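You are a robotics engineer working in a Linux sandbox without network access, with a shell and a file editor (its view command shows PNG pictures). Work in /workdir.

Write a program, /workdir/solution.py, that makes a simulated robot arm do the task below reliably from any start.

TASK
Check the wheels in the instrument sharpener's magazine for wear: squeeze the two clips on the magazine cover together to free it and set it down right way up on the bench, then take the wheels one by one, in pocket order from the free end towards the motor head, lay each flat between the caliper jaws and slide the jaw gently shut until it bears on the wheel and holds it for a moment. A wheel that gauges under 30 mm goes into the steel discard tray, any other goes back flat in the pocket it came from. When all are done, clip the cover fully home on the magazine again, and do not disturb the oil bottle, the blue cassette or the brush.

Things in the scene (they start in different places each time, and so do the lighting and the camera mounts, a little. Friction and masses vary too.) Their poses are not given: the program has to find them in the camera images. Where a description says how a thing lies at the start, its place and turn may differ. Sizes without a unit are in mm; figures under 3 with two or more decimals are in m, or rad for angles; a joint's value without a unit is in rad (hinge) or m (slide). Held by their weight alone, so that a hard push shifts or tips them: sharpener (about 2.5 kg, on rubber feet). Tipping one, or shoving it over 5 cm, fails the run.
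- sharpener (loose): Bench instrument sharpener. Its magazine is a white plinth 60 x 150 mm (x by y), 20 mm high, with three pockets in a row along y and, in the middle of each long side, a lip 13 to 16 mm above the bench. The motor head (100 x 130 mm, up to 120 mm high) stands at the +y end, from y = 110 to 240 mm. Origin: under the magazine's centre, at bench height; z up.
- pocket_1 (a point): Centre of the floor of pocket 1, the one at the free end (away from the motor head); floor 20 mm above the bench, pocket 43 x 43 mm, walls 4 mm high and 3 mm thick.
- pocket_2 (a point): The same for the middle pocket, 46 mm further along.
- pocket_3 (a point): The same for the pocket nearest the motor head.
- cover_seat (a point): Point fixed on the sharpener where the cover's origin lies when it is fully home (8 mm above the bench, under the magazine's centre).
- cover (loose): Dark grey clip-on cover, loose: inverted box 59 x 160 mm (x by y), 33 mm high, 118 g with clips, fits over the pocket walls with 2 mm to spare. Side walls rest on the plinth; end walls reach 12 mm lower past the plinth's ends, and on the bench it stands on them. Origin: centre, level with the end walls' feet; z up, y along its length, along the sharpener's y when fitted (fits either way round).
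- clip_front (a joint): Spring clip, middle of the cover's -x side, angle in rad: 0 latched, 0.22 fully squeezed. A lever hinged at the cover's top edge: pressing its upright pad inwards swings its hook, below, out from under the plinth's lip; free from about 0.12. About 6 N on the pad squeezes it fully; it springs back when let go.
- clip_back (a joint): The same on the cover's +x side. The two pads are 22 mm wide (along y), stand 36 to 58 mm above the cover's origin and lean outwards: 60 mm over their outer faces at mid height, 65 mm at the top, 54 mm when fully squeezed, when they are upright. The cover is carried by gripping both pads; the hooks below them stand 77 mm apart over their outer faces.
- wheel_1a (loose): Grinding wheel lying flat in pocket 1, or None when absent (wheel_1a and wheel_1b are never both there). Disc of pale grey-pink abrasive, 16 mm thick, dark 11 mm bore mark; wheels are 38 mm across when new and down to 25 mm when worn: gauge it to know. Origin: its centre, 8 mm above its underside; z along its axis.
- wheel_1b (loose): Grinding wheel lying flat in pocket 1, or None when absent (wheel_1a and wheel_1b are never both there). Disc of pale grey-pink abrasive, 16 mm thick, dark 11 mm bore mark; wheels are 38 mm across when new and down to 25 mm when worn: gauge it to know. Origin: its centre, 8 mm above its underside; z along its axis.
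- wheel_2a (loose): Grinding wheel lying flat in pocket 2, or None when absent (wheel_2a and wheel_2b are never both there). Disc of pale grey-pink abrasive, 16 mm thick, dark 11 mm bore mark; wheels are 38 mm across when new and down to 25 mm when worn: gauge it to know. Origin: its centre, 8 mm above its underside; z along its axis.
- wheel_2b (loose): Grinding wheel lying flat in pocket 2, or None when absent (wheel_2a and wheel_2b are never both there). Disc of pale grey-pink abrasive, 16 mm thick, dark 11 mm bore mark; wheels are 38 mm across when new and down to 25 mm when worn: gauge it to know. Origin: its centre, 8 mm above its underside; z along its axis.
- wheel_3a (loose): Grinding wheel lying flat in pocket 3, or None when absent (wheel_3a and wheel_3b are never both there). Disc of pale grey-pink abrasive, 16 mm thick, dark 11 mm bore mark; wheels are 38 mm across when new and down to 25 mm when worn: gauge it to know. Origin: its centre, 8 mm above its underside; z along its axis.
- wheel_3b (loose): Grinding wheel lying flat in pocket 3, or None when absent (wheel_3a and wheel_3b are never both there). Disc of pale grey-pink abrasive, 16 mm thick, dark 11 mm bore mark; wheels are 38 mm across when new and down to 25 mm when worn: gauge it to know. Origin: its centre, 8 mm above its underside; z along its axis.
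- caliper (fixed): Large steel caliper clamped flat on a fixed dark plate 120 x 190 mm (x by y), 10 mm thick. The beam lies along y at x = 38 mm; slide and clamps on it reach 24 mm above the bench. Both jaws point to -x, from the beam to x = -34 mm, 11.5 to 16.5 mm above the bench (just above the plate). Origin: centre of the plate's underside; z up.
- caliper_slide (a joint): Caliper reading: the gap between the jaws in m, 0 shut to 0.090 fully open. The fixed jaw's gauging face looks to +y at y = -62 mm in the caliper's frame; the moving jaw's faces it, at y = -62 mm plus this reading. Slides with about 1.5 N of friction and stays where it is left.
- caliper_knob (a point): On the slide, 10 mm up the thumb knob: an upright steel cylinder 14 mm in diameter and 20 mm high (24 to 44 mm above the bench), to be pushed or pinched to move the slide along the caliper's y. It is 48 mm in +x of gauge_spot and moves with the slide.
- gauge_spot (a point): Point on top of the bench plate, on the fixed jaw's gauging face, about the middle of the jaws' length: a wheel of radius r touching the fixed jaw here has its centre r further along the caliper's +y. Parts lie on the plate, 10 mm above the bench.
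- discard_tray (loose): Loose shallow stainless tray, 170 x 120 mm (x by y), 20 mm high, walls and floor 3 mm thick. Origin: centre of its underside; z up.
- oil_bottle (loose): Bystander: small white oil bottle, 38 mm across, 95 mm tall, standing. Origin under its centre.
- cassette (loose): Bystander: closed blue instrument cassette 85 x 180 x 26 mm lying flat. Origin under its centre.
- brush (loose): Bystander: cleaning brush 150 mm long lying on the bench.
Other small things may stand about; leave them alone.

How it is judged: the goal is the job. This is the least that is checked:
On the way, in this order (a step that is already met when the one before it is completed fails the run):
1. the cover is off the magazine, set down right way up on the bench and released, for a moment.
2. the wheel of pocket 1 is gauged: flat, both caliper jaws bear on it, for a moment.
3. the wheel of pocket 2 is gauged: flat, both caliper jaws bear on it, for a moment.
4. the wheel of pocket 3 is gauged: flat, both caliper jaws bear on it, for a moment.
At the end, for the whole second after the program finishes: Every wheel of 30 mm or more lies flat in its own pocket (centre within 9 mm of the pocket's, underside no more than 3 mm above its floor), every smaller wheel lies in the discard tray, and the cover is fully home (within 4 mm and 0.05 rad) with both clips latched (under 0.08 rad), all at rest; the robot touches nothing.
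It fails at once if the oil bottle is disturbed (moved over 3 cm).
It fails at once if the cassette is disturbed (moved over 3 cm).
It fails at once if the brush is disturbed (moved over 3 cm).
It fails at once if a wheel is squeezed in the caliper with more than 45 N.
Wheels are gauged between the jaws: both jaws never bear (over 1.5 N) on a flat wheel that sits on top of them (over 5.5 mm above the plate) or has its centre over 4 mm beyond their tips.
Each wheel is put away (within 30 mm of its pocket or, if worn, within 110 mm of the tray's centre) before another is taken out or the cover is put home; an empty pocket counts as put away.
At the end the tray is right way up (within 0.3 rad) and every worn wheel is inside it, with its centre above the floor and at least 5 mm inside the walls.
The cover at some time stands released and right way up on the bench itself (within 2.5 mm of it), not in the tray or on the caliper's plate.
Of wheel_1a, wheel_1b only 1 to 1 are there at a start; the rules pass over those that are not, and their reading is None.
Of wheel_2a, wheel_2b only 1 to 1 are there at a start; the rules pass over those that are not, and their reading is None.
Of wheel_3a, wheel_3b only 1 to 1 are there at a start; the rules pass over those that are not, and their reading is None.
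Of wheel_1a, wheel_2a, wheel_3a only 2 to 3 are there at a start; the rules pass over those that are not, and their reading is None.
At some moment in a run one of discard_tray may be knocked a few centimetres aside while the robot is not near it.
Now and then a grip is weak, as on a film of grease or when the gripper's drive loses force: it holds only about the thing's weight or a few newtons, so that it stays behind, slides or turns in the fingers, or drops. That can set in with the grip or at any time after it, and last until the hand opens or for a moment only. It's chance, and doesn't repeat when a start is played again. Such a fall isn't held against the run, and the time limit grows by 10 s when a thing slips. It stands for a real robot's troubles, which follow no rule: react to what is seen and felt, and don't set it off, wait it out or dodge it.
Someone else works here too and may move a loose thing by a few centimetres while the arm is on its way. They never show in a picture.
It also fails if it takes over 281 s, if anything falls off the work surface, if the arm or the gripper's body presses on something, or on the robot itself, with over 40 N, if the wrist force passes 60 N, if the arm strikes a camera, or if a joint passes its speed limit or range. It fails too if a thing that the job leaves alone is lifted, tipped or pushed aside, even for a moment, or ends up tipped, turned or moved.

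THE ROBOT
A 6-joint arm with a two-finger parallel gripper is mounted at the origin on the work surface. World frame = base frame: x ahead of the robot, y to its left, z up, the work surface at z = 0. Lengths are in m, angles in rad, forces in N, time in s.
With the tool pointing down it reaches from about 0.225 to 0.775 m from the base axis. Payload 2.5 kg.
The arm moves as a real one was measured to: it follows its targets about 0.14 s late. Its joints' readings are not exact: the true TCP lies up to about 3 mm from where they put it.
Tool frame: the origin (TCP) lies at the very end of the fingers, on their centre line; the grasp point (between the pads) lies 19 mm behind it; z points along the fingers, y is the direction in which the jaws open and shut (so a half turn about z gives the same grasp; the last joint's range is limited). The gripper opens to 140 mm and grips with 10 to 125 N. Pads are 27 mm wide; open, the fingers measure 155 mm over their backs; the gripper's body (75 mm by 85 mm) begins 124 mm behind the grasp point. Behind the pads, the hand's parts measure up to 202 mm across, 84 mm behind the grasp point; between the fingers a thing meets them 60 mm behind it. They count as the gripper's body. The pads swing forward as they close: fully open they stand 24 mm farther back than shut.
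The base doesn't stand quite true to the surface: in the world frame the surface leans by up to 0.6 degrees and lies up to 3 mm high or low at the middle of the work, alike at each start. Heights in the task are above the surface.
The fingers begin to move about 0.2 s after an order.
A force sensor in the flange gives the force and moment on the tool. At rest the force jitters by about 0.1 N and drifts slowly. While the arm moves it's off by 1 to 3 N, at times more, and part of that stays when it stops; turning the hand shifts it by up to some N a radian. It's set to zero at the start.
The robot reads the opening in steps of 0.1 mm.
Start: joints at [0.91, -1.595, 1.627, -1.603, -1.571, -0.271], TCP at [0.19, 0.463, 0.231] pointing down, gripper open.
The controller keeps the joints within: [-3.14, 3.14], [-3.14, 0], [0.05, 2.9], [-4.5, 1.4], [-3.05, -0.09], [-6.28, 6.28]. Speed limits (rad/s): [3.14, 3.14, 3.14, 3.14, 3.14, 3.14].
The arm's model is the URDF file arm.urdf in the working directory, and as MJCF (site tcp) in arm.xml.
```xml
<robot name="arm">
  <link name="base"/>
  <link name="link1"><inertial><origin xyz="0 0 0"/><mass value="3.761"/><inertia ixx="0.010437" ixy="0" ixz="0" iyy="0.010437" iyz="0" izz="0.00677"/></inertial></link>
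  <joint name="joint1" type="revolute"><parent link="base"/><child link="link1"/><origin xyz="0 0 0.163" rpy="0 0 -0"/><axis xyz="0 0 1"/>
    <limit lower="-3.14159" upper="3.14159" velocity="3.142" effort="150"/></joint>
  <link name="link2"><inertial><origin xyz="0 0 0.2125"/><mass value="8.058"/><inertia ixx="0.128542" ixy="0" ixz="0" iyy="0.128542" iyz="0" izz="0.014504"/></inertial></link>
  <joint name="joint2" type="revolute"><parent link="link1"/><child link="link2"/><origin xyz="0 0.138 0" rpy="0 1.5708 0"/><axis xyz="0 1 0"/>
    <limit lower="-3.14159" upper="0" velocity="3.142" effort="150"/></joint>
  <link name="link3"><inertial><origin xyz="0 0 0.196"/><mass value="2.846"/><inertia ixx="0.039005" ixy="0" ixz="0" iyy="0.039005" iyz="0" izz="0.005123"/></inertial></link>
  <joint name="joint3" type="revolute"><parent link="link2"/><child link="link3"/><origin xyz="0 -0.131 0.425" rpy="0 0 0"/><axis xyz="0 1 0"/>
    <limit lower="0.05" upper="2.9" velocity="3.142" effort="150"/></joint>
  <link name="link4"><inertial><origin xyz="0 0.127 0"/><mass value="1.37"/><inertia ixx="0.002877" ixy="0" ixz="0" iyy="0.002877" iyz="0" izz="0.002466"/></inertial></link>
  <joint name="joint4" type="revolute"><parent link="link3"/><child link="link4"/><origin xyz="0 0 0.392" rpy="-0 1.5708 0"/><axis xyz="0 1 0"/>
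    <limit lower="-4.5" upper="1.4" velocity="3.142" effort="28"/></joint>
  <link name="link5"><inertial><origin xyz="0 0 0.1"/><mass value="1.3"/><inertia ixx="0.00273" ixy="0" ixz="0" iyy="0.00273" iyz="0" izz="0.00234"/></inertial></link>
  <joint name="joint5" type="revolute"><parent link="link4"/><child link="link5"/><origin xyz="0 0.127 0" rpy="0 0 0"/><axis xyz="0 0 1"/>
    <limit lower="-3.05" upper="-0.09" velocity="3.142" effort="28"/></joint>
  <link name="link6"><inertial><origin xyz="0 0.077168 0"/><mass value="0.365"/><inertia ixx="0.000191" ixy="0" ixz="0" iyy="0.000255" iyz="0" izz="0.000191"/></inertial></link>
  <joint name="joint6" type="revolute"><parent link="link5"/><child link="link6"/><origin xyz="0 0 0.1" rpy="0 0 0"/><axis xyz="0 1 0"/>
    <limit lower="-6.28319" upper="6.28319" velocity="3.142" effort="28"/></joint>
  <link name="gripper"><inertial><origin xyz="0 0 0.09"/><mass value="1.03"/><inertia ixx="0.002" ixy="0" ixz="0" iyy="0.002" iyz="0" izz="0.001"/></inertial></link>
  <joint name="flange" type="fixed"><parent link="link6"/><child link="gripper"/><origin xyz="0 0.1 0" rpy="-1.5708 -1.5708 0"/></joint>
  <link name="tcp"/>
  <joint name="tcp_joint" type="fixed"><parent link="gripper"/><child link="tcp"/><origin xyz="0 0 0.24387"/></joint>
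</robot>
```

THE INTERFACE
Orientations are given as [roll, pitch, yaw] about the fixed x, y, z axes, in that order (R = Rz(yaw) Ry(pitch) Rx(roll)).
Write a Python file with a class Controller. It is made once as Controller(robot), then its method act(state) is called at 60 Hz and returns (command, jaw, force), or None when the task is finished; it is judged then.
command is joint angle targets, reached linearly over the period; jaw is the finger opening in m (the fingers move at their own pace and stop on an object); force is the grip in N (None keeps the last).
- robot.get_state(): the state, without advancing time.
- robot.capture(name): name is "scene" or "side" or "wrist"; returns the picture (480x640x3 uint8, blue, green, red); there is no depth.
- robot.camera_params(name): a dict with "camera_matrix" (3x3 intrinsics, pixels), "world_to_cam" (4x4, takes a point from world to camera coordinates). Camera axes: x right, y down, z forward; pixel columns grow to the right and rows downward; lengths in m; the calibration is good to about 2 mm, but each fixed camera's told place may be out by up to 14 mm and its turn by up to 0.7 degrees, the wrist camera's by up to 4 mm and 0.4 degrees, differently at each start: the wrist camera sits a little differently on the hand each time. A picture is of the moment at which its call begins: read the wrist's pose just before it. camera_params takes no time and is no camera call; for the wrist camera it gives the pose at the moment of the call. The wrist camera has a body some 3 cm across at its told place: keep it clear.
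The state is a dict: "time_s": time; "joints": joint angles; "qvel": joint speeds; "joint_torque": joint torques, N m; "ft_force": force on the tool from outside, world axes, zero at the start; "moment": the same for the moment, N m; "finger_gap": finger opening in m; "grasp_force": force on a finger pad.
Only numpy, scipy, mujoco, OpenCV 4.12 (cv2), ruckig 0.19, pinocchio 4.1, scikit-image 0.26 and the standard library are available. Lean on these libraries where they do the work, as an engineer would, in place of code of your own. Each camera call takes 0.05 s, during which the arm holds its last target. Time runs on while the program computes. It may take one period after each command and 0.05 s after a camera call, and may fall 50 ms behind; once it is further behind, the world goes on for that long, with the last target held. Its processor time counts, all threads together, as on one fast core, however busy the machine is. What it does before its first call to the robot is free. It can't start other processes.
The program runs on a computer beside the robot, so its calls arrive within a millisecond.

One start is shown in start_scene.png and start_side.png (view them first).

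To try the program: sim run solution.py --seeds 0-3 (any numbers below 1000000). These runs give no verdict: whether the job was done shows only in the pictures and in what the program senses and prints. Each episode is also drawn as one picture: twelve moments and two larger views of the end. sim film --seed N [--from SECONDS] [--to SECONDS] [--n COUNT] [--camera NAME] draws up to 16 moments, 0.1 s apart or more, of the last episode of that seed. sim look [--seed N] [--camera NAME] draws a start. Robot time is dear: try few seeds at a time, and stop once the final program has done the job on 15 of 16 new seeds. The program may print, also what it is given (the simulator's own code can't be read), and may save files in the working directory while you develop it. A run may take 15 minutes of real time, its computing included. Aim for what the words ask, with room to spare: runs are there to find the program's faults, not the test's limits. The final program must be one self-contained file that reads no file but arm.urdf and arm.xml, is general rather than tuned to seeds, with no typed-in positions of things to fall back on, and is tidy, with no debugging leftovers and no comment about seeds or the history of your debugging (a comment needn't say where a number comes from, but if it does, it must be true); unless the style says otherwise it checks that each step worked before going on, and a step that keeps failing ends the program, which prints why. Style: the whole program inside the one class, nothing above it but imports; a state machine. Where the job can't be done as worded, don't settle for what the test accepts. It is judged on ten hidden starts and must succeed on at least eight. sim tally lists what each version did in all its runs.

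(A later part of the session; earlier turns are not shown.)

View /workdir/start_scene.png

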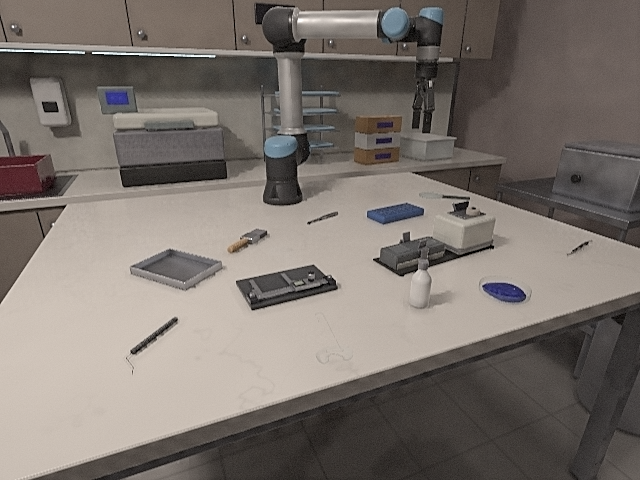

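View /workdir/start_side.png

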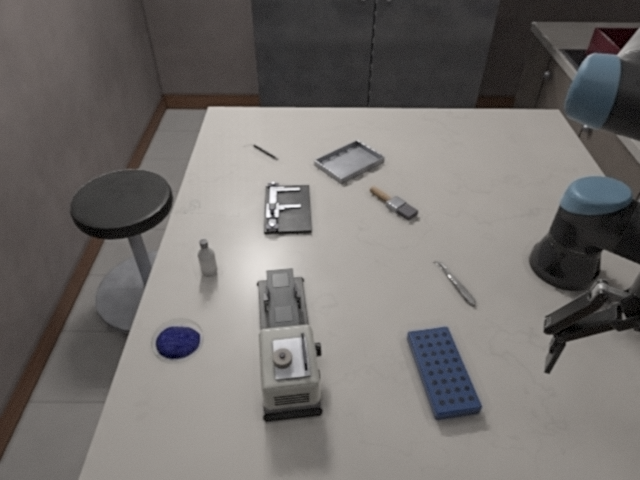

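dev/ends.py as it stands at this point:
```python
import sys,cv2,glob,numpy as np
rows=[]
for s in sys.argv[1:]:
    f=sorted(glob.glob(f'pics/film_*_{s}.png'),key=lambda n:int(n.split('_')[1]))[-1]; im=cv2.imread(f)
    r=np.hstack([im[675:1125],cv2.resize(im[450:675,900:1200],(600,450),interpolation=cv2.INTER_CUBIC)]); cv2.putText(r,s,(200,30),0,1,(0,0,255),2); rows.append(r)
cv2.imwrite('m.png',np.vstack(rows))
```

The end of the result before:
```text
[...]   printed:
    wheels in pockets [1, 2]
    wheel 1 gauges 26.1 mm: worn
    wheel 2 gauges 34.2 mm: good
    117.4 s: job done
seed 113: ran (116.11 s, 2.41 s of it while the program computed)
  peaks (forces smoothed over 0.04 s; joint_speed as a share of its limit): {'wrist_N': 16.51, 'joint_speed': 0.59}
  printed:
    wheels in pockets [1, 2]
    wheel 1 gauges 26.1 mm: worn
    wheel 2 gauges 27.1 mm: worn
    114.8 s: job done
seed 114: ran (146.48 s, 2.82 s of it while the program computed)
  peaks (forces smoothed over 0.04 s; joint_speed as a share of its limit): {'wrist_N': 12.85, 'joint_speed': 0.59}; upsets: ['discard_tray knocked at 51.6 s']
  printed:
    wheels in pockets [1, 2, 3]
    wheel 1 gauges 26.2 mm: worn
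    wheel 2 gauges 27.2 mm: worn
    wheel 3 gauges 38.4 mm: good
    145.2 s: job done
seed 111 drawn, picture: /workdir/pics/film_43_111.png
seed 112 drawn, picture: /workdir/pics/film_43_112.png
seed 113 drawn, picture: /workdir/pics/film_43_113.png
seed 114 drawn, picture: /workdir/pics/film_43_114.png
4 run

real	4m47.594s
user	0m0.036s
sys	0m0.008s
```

```bash
cd /workdir && time sim run solution.py --seeds 115-119
```

```text
seed 115: ran (115.8 s, 3.63 s of it while the program computed)
  peaks (forces smoothed over 0.04 s; joint_speed as a share of its limit): {'wrist_N': 14.76, 'joint_speed': 0.59}; upsets: ['discard_tray knocked at 9.1 s']
  printed:
    wheels in pockets [1, 3]
    wheel 1 gauges 36.1 mm: good
    72.1 s, lay_wheel: the wheel may have landed on a jaw
    wheel 3 gauges 38.1 mm: good
    114.5 s: job done
seed 116: ran (151.64 s, 2.67 s of it while the program computed)
  peaks (forces smoothed over 0.04 s; joint_speed as a share of its limit): {'wrist_N': 20.88, 'joint_speed': 0.6}; upsets: ['discard_tray knocked at 58.7 s']
  printed:
    wheels in pockets [1, 2, 3]
    wheel 1 gauges 36.1 mm: good
    59.9 s, grip_wheel: no firm grip on the wheel
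    68.6 s, return_wheel: the wheel may not lie flat
    wheel 2 gauges 34.1 mm: good
    wheel 3 gauges 38.1 mm: good
    150.3 s: job done
seed 117: ran (50.23 s, 4.39 s of it while the program computed)
  peaks (forces smoothed over 0.04 s; joint_speed as a share of its limit): {'wrist_N': 14.67, 'joint_speed': 0.58}; upsets: ['discard_tray was moved 29 mm at 8.5 s', 'discard_tray knocked at 38.0 s']
  printed:
    24.8 s, grip_cover: the cover is not as it was
    35.0 s, grip_cover: the clips are not squeezed
    39.6 s, grip_cover: the clips are not squeezed
    44.3 s, grip_cover: the clips are not squeezed
    48.9 s, grip_cover: the clips are not squeezed
    giving up: grip_cover keeps failing (the clips are not squeezed)
seed 118: ran (144.64 s, 2.99 s of it while the program computed)
  peaks (forces smoothed over 0.04 s; joint_speed as a share of its limit): {'wrist_N': 10.12, 'joint_speed': 0.59}; upsets: ['discard_tray knocked at 54.9 s', 'discard_tray was moved 15 mm at 118.8 s']
  printed:
    wheels in pockets [1, 2, 3]
    wheel 1 gauges 36.2 mm: good
    wheel 2 gauges 34.2 mm: good
    wheel 3 gauges 25.1 mm: worn
    143.3 s: job done
seed 119: ran (120.48 s, 3.38 s of it while the program computed)
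  peaks (forces smoothed over 0.04 s; joint_speed as a share of its limit): {'wrist_N': 12.87, 'joint_speed': 0.59}; upsets: ['discard_tray knocked at 31.1 s', 'discard_tray was moved 27 mm at 61.5 s']
  printed:
    wheels in pockets [1, 2]
    wheel 1 gauges 26.1 mm: worn
    wheel 2 gauges 27.1 mm: worn
    119.2 s: job done
seed 115 drawn, picture: /workdir/pics/film_48_115.png
seed 116 drawn, picture: /workdir/pics/film_48_116.png
seed 117 drawn, picture: /workdir/pics/film_48_117.png
seed 118 drawn, picture: /workdir/pics/film_48_118.png
seed 119 drawn, picture: /workdir/pics/film_48_119.png
5 run

real	5m31.583s
user	0m0.024s
sys	0m0.024s
```

```bash
cd /workdir && cmp solution.py dev/v2.py && echo unchanged; python3 dev/ends.py 111 112 113 114 && cp m.png m1.png && python3 dev/ends.py 115 116 118 119; sim film --seed 117 --from 23 --to 38 --n 16 --camera wrist; sim tally
```

View /workdir/pics/film_48_117.png

```text
unchanged
picture: /workdir/pics/part_4_117.png
versions 1-1: 2 runs
version 2, dev/p1.py: 4 runs, on seeds 0-3; peak wrist force 2 N, highest fall 0 mm, largest shift of a thing to be left alone 0 mm
version 3, dev/run1.py: 1 runs, on seeds 1; peak wrist force 19 N, highest fall 0 mm, largest shift of a thing to be left alone 0 mm
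version 4, dev/run.py: 1 runs, on seeds 0; peak wrist force 15 N, highest fall 0 mm, largest shift of a thing to be left alone 0 mm
version 5, dev/run.py: 4 runs, on seeds 2-5; peak wrist force 21 N, highest fall 109 mm, largest shift of a thing to be left alone 0 mm
version 6, dev/run.py: 4 runs, on seeds 2-5; peak wrist force 22 N, highest fall 100 mm, largest shift of a thing to be left alone 13 mm
version 7, dev/run.py: 2 runs, on seeds 4-5; peak wrist force 14 N, highest fall 31 mm, largest shift of a thing to be left alone 0 mm
version 8, dev/run.py: 2 runs, on seeds 4-5; peak wrist force 14 N, highest fall 40 mm, largest shift of a thing to be left alone 0 mm
version 9, dev/run.py: 4 runs, on seeds 6-9; peak wrist force 22 N, highest fall 1 mm, largest shift of a thing to be left alone 0 mm
version 10, dev/run.py: 1 runs, on seeds 10; peak wrist force 14 N, highest fall 0 mm, largest shift of a thing to be left alone 0 mm
version 11, solution.py: 4 runs, on seeds 100-103; peak wrist force 16 N, highest fall 0 mm, largest shift of a thing to be left alone 0 mm
version 12, dev/run.py: 2 runs, on seeds 100,102; peak wrist force 15 N, highest fall 0 mm, largest shift of a thing to be left alone 0 mm
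version 13, solution.py as it stands: 17 runs, on seeds 102,104-119; peak wrist force 22 N, highest fall 0 mm, largest shift of a thing to be left alone 0 mm
```

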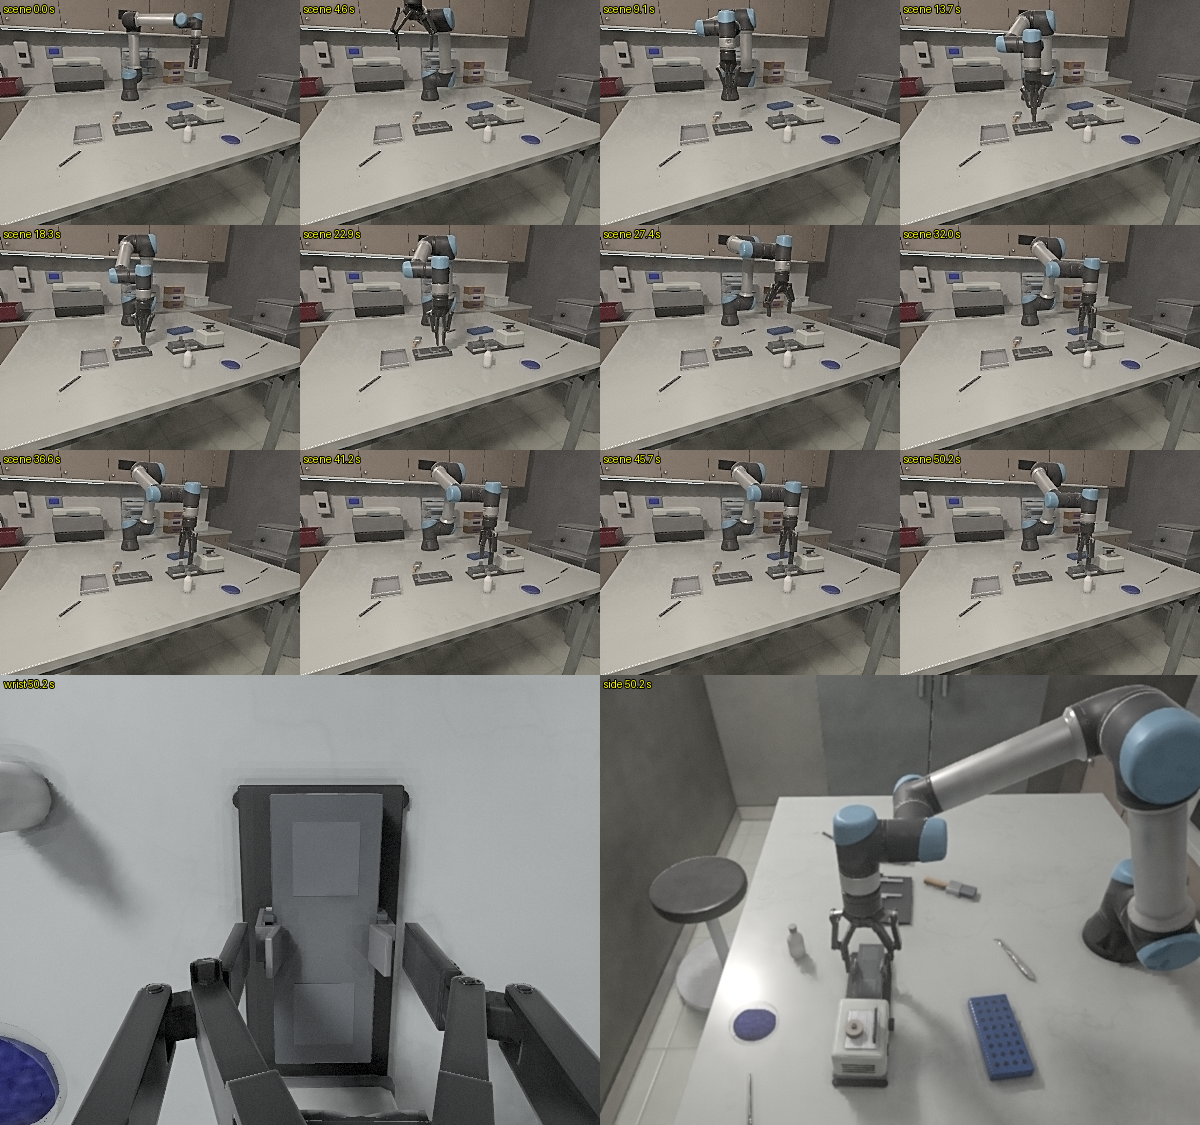

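View /workdir/pics/part_4_117.png

View /workdir/m1.png

View /workdir/m.png

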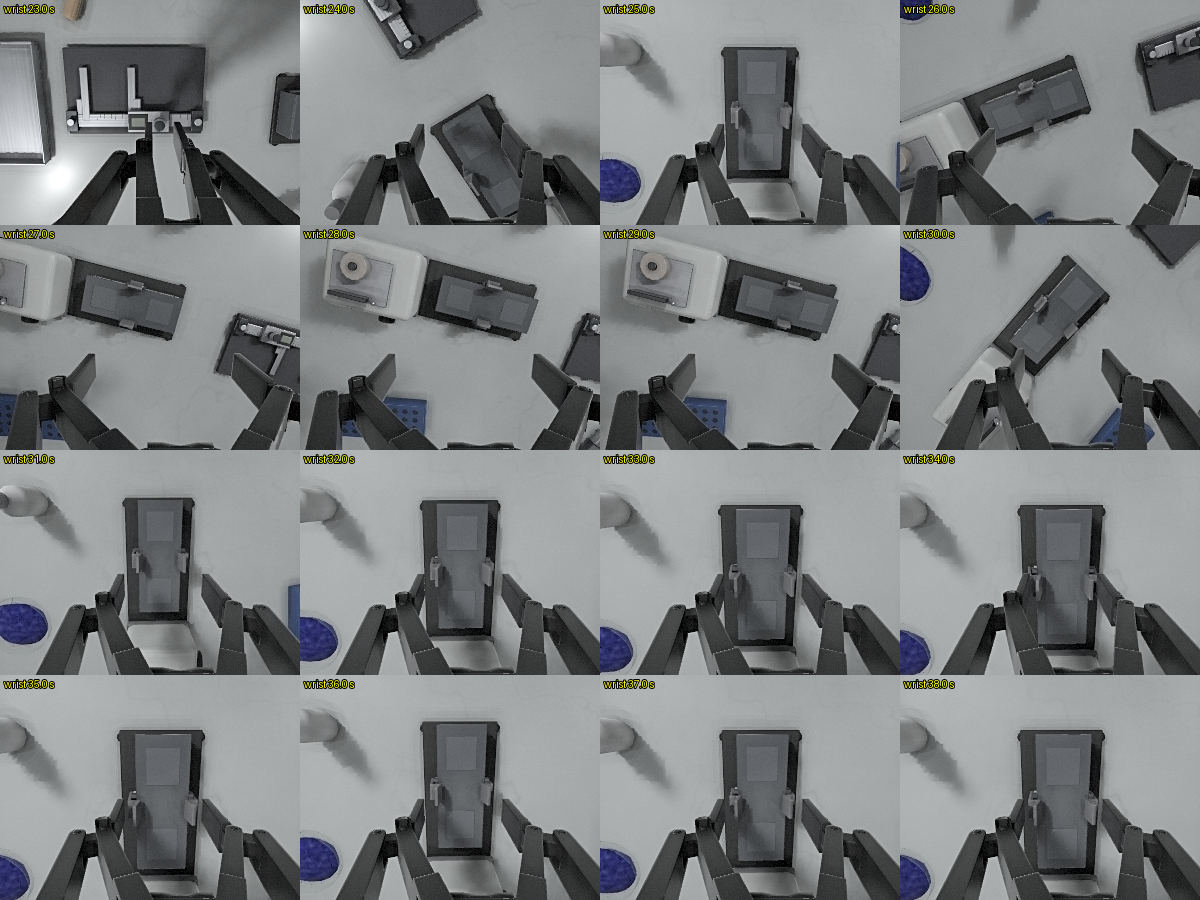

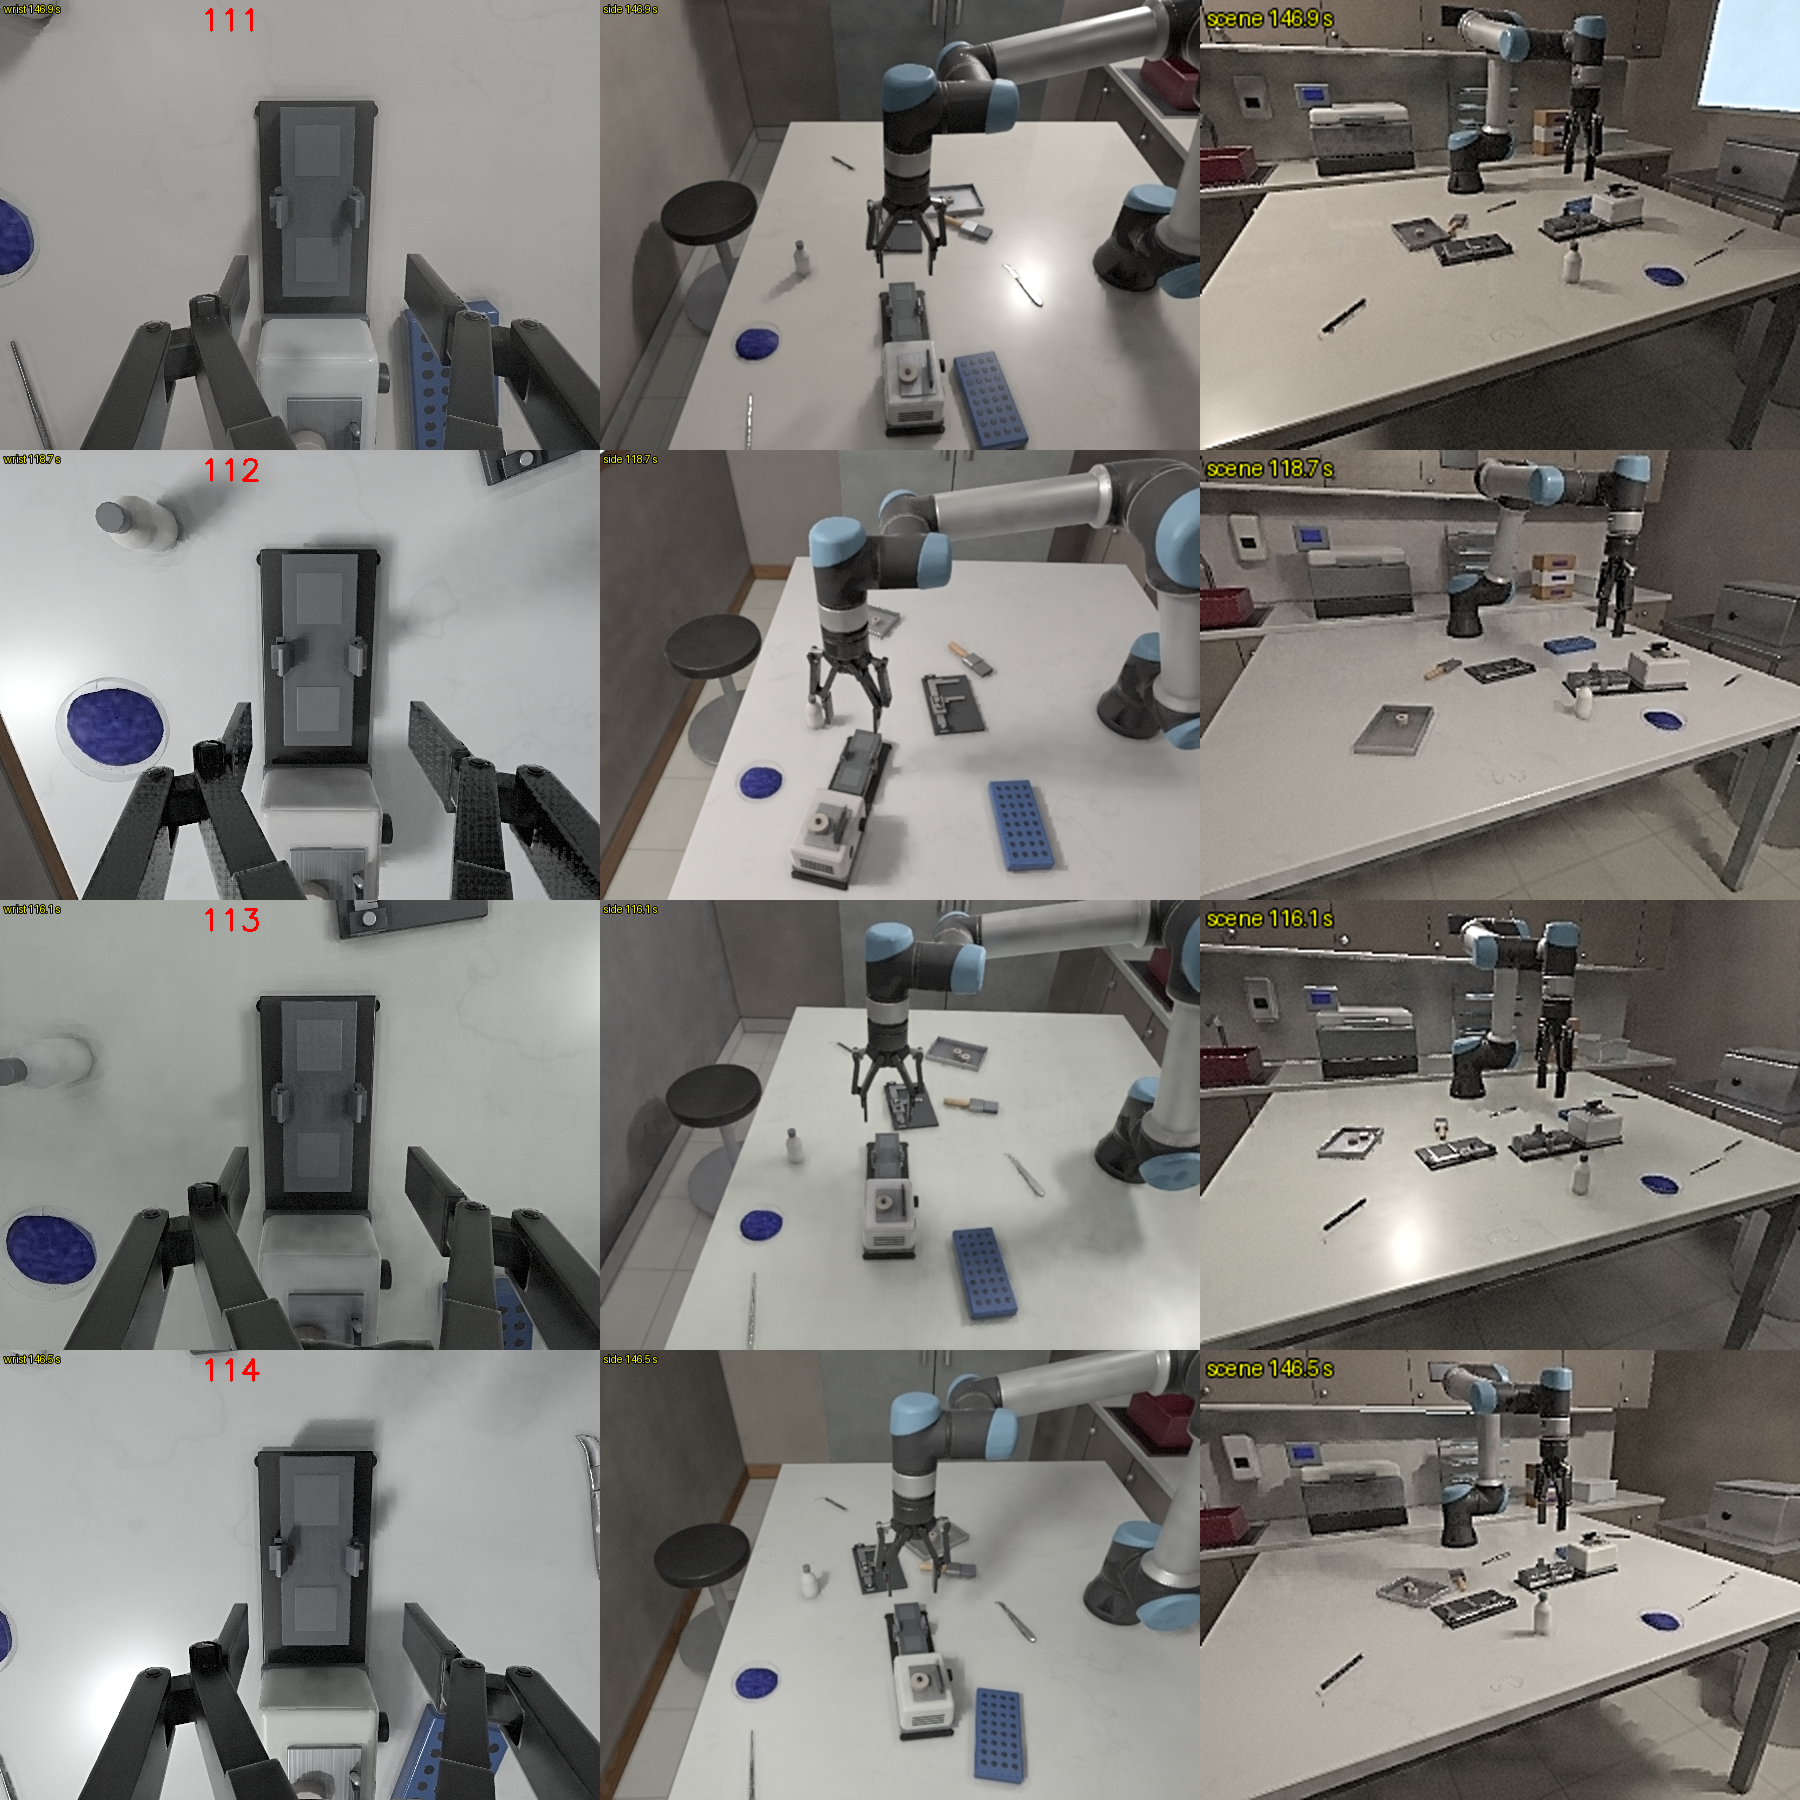

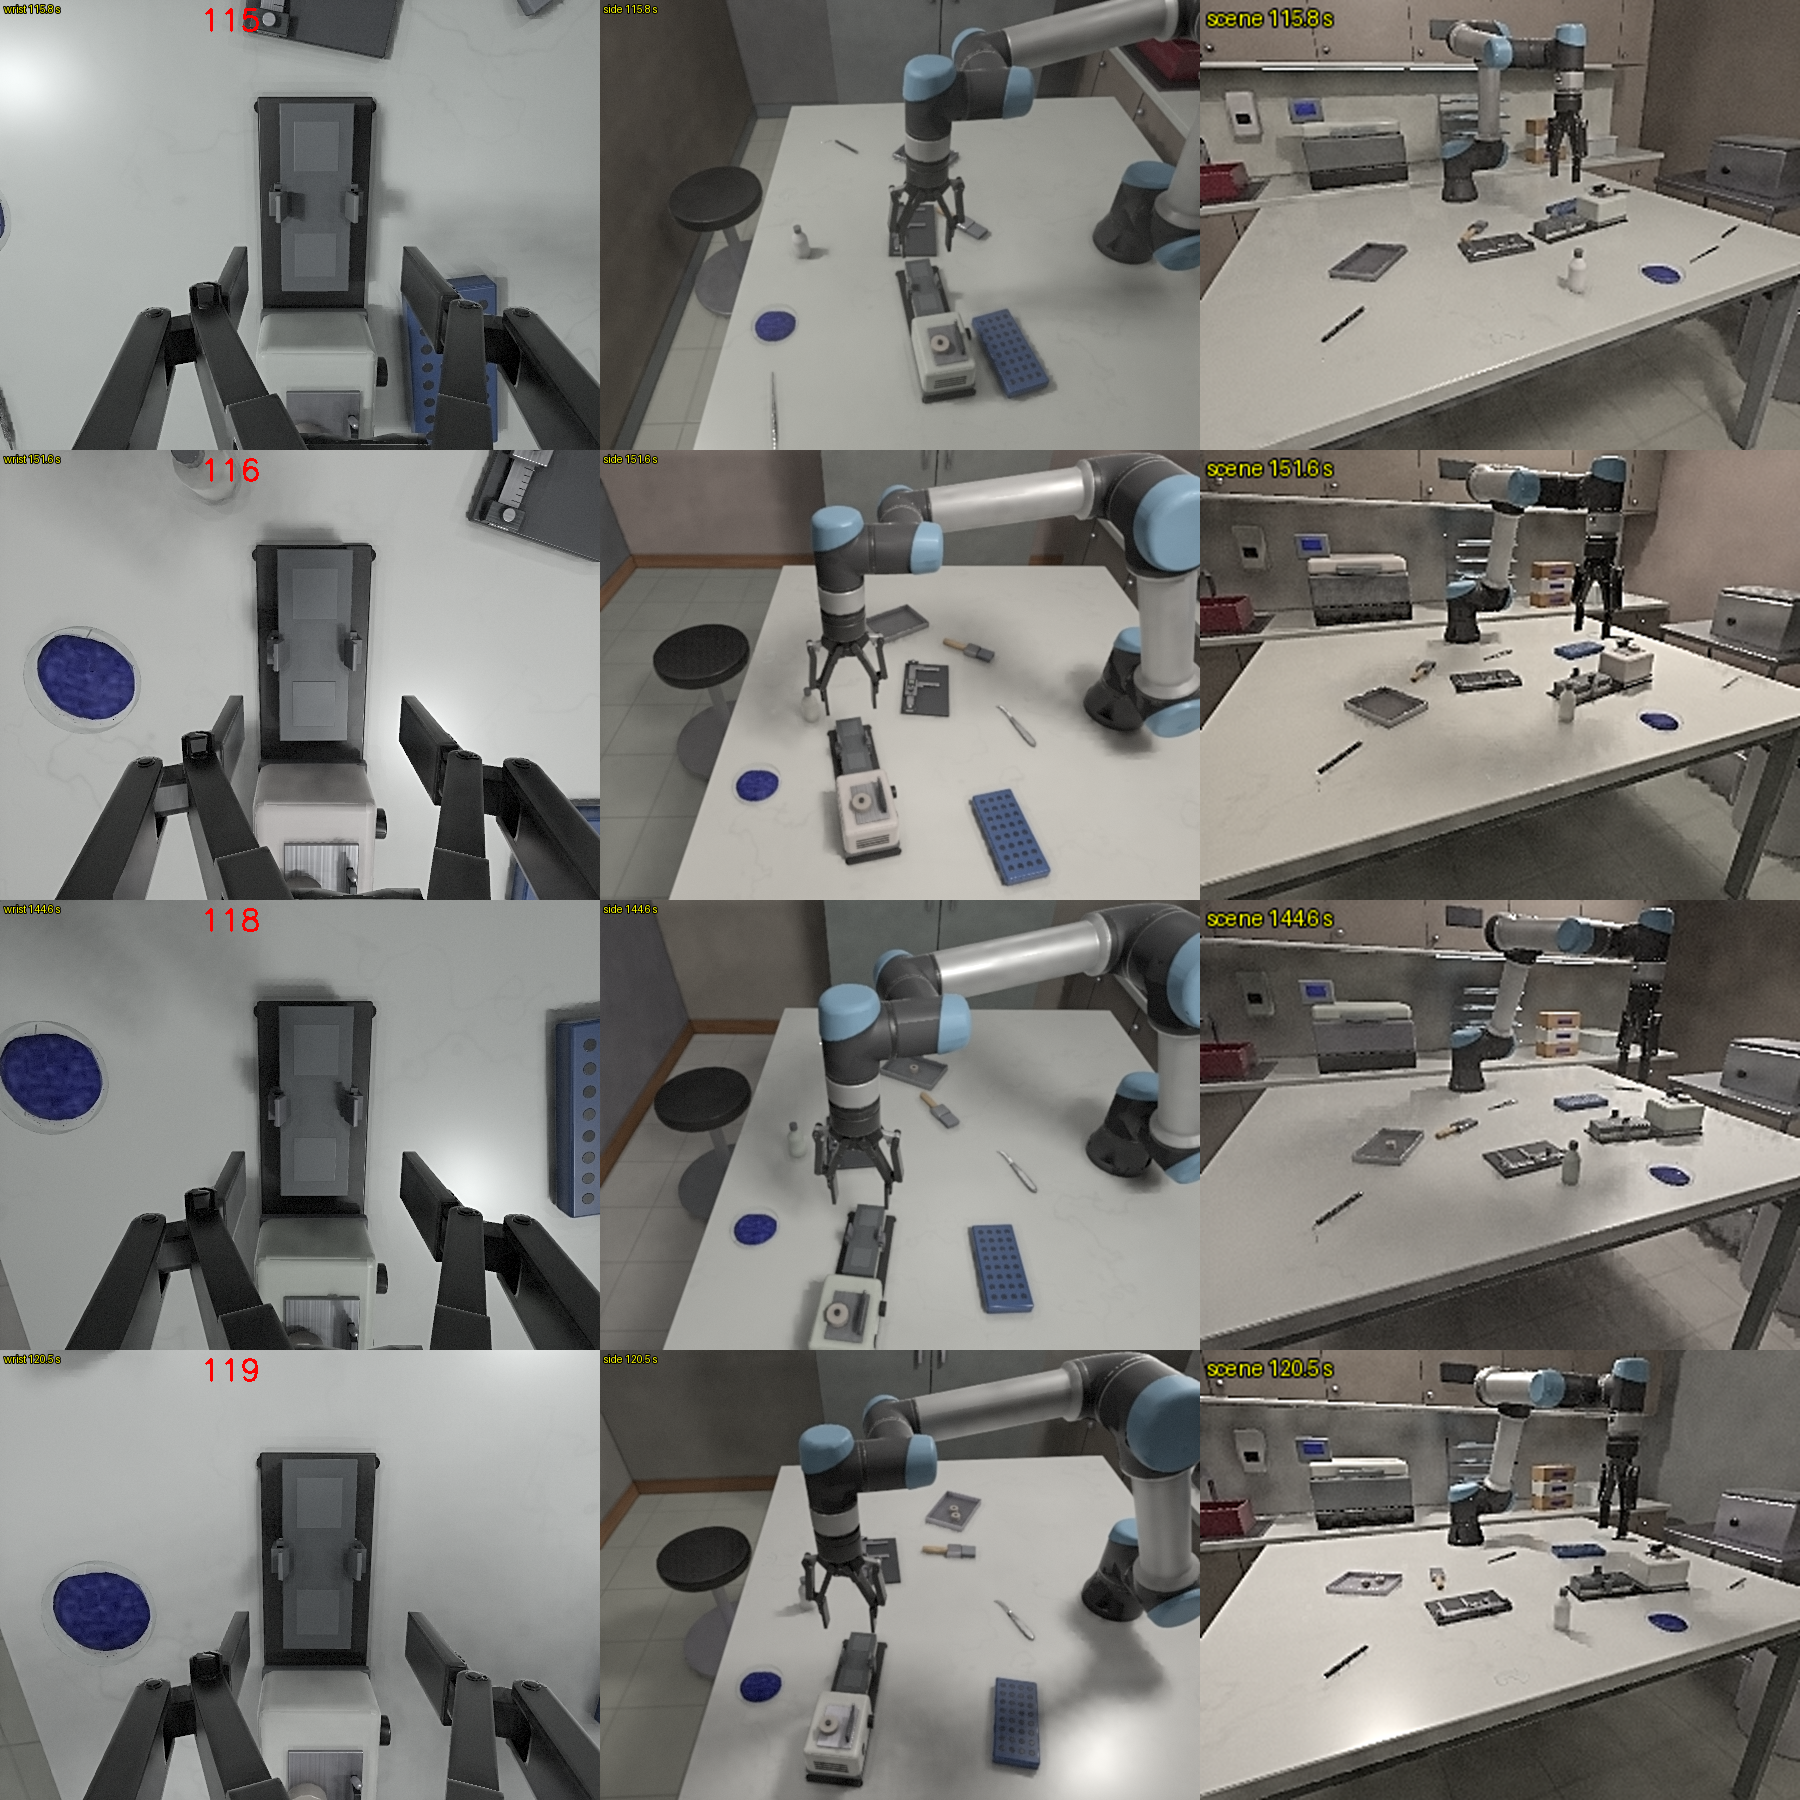

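```bash
cd /workdir && rm -f /tmp/parts; for s in 102 110 112 113 115 119; do sim film --seed $s --from 34 --to 40 --n 4 --camera wrist | awk -v s=$s '{print s, $2}' >> /tmp/parts; done; sim film --seed 111 --from 65 --to 71 --n 4 --camera wrist | awk '{print 111, $2}' >> /tmp/parts; python3 - <<'E'
import cv2,numpy as np
rows=[]
for l in open('/tmp/parts'):
    s,f=l.split(); im=cv2.imread(f); print(s,im.shape)
    if im.shape[0]>im.shape[1]*.5: h=im.shape[0]//2; im=np.hstack([im[:h],im[h:2*h]])
    im=cv2.resize(im,(1400,round(im.shape[0]*1400/im.shape[1]))); cv2.putText(im,s,(120,30),0,1,(0,0,255),2); rows.append(im)
cv2.imwrite('m.png',np.vstack(rows))
E
```

View /workdir/m.png

```text
102 (900, 1200, 3)
110 (900, 1200, 3)
112 (900, 1200, 3)
113 (900, 1200, 3)
115 (900, 1200, 3)
119 (900, 1200, 3)
111 (900, 1200, 3)
```

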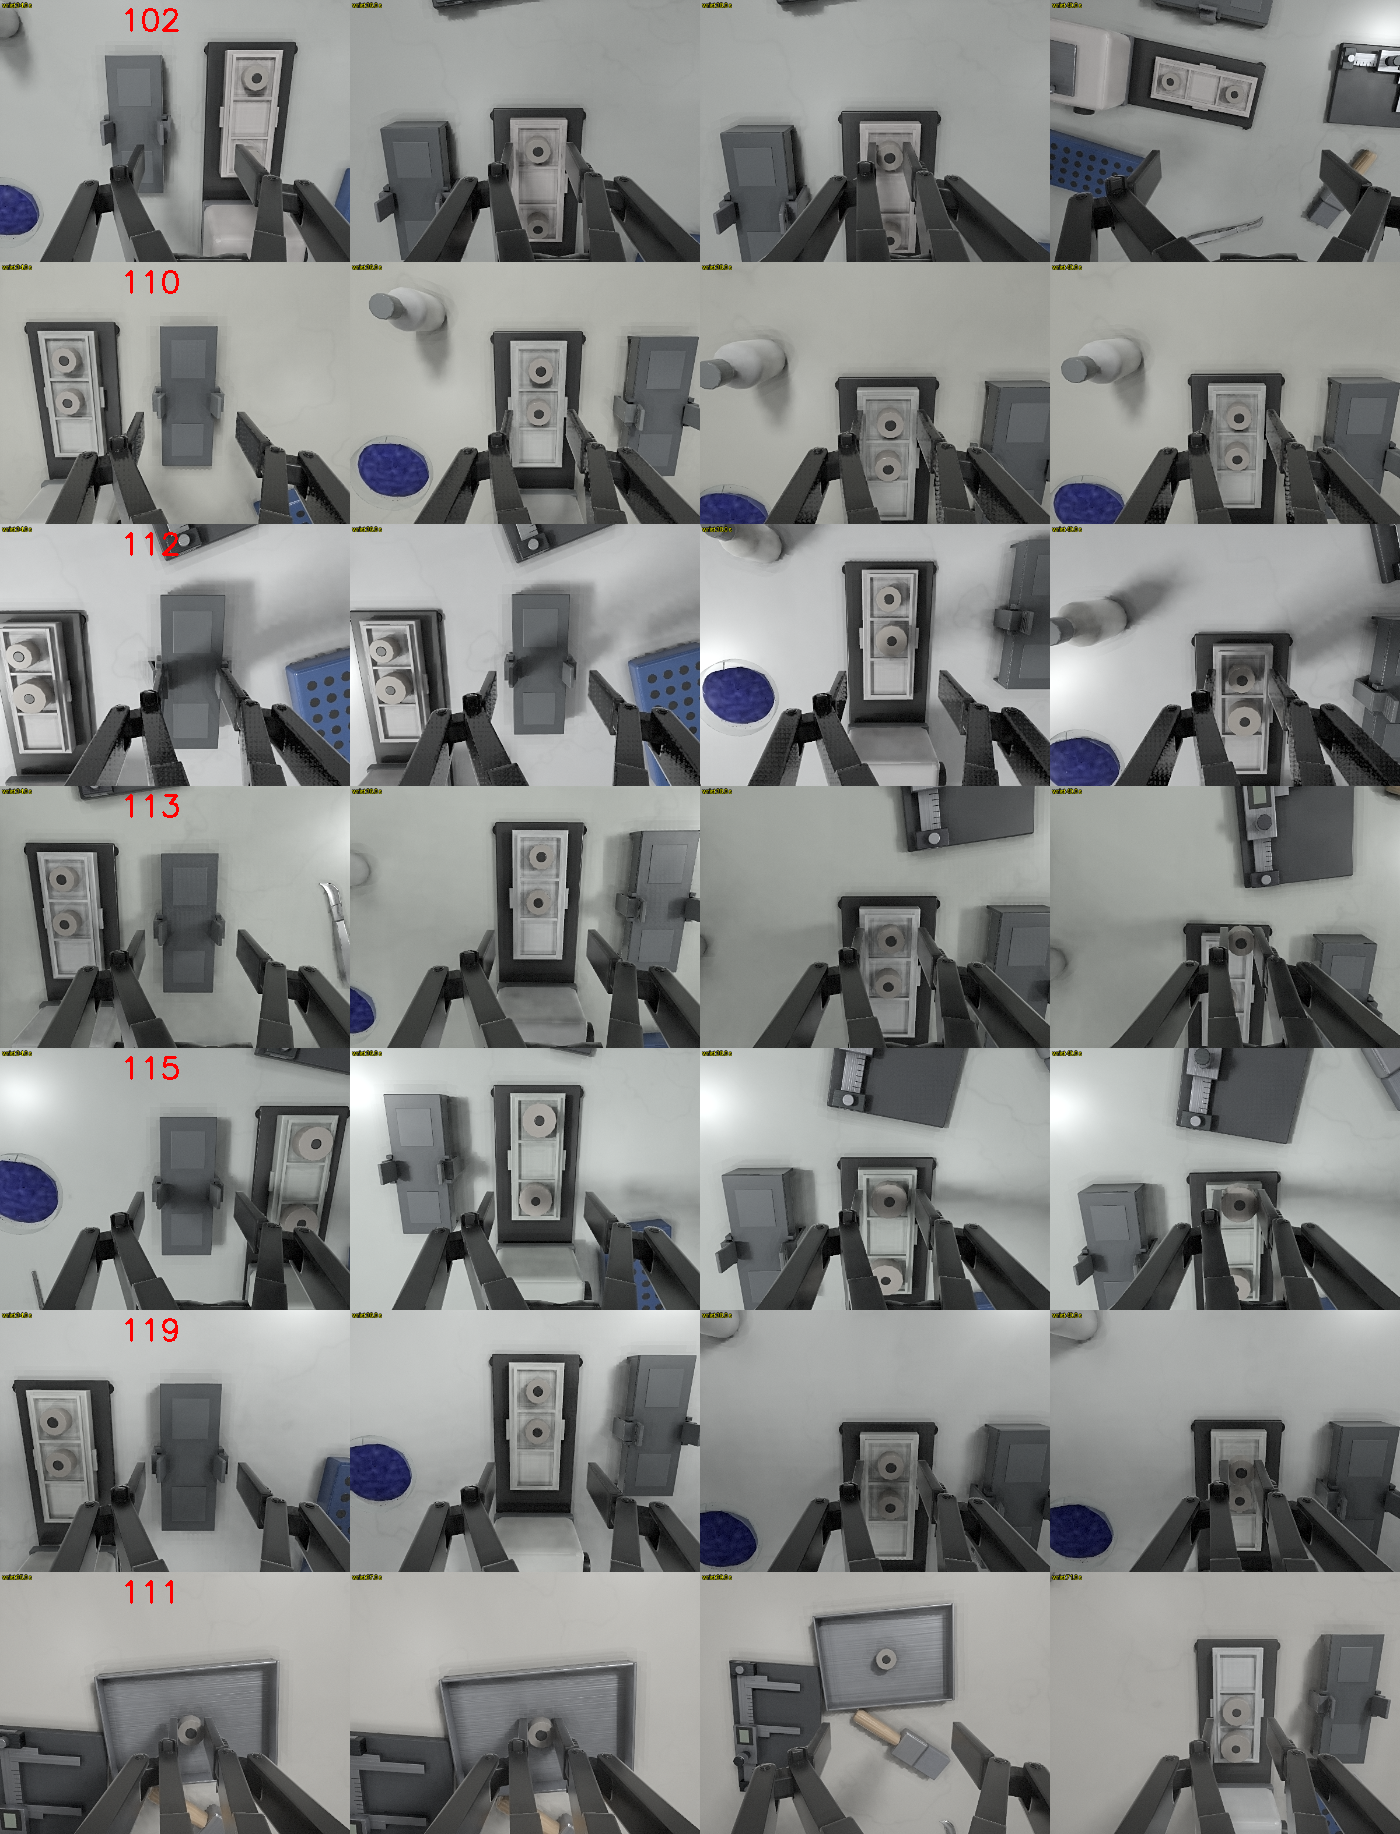

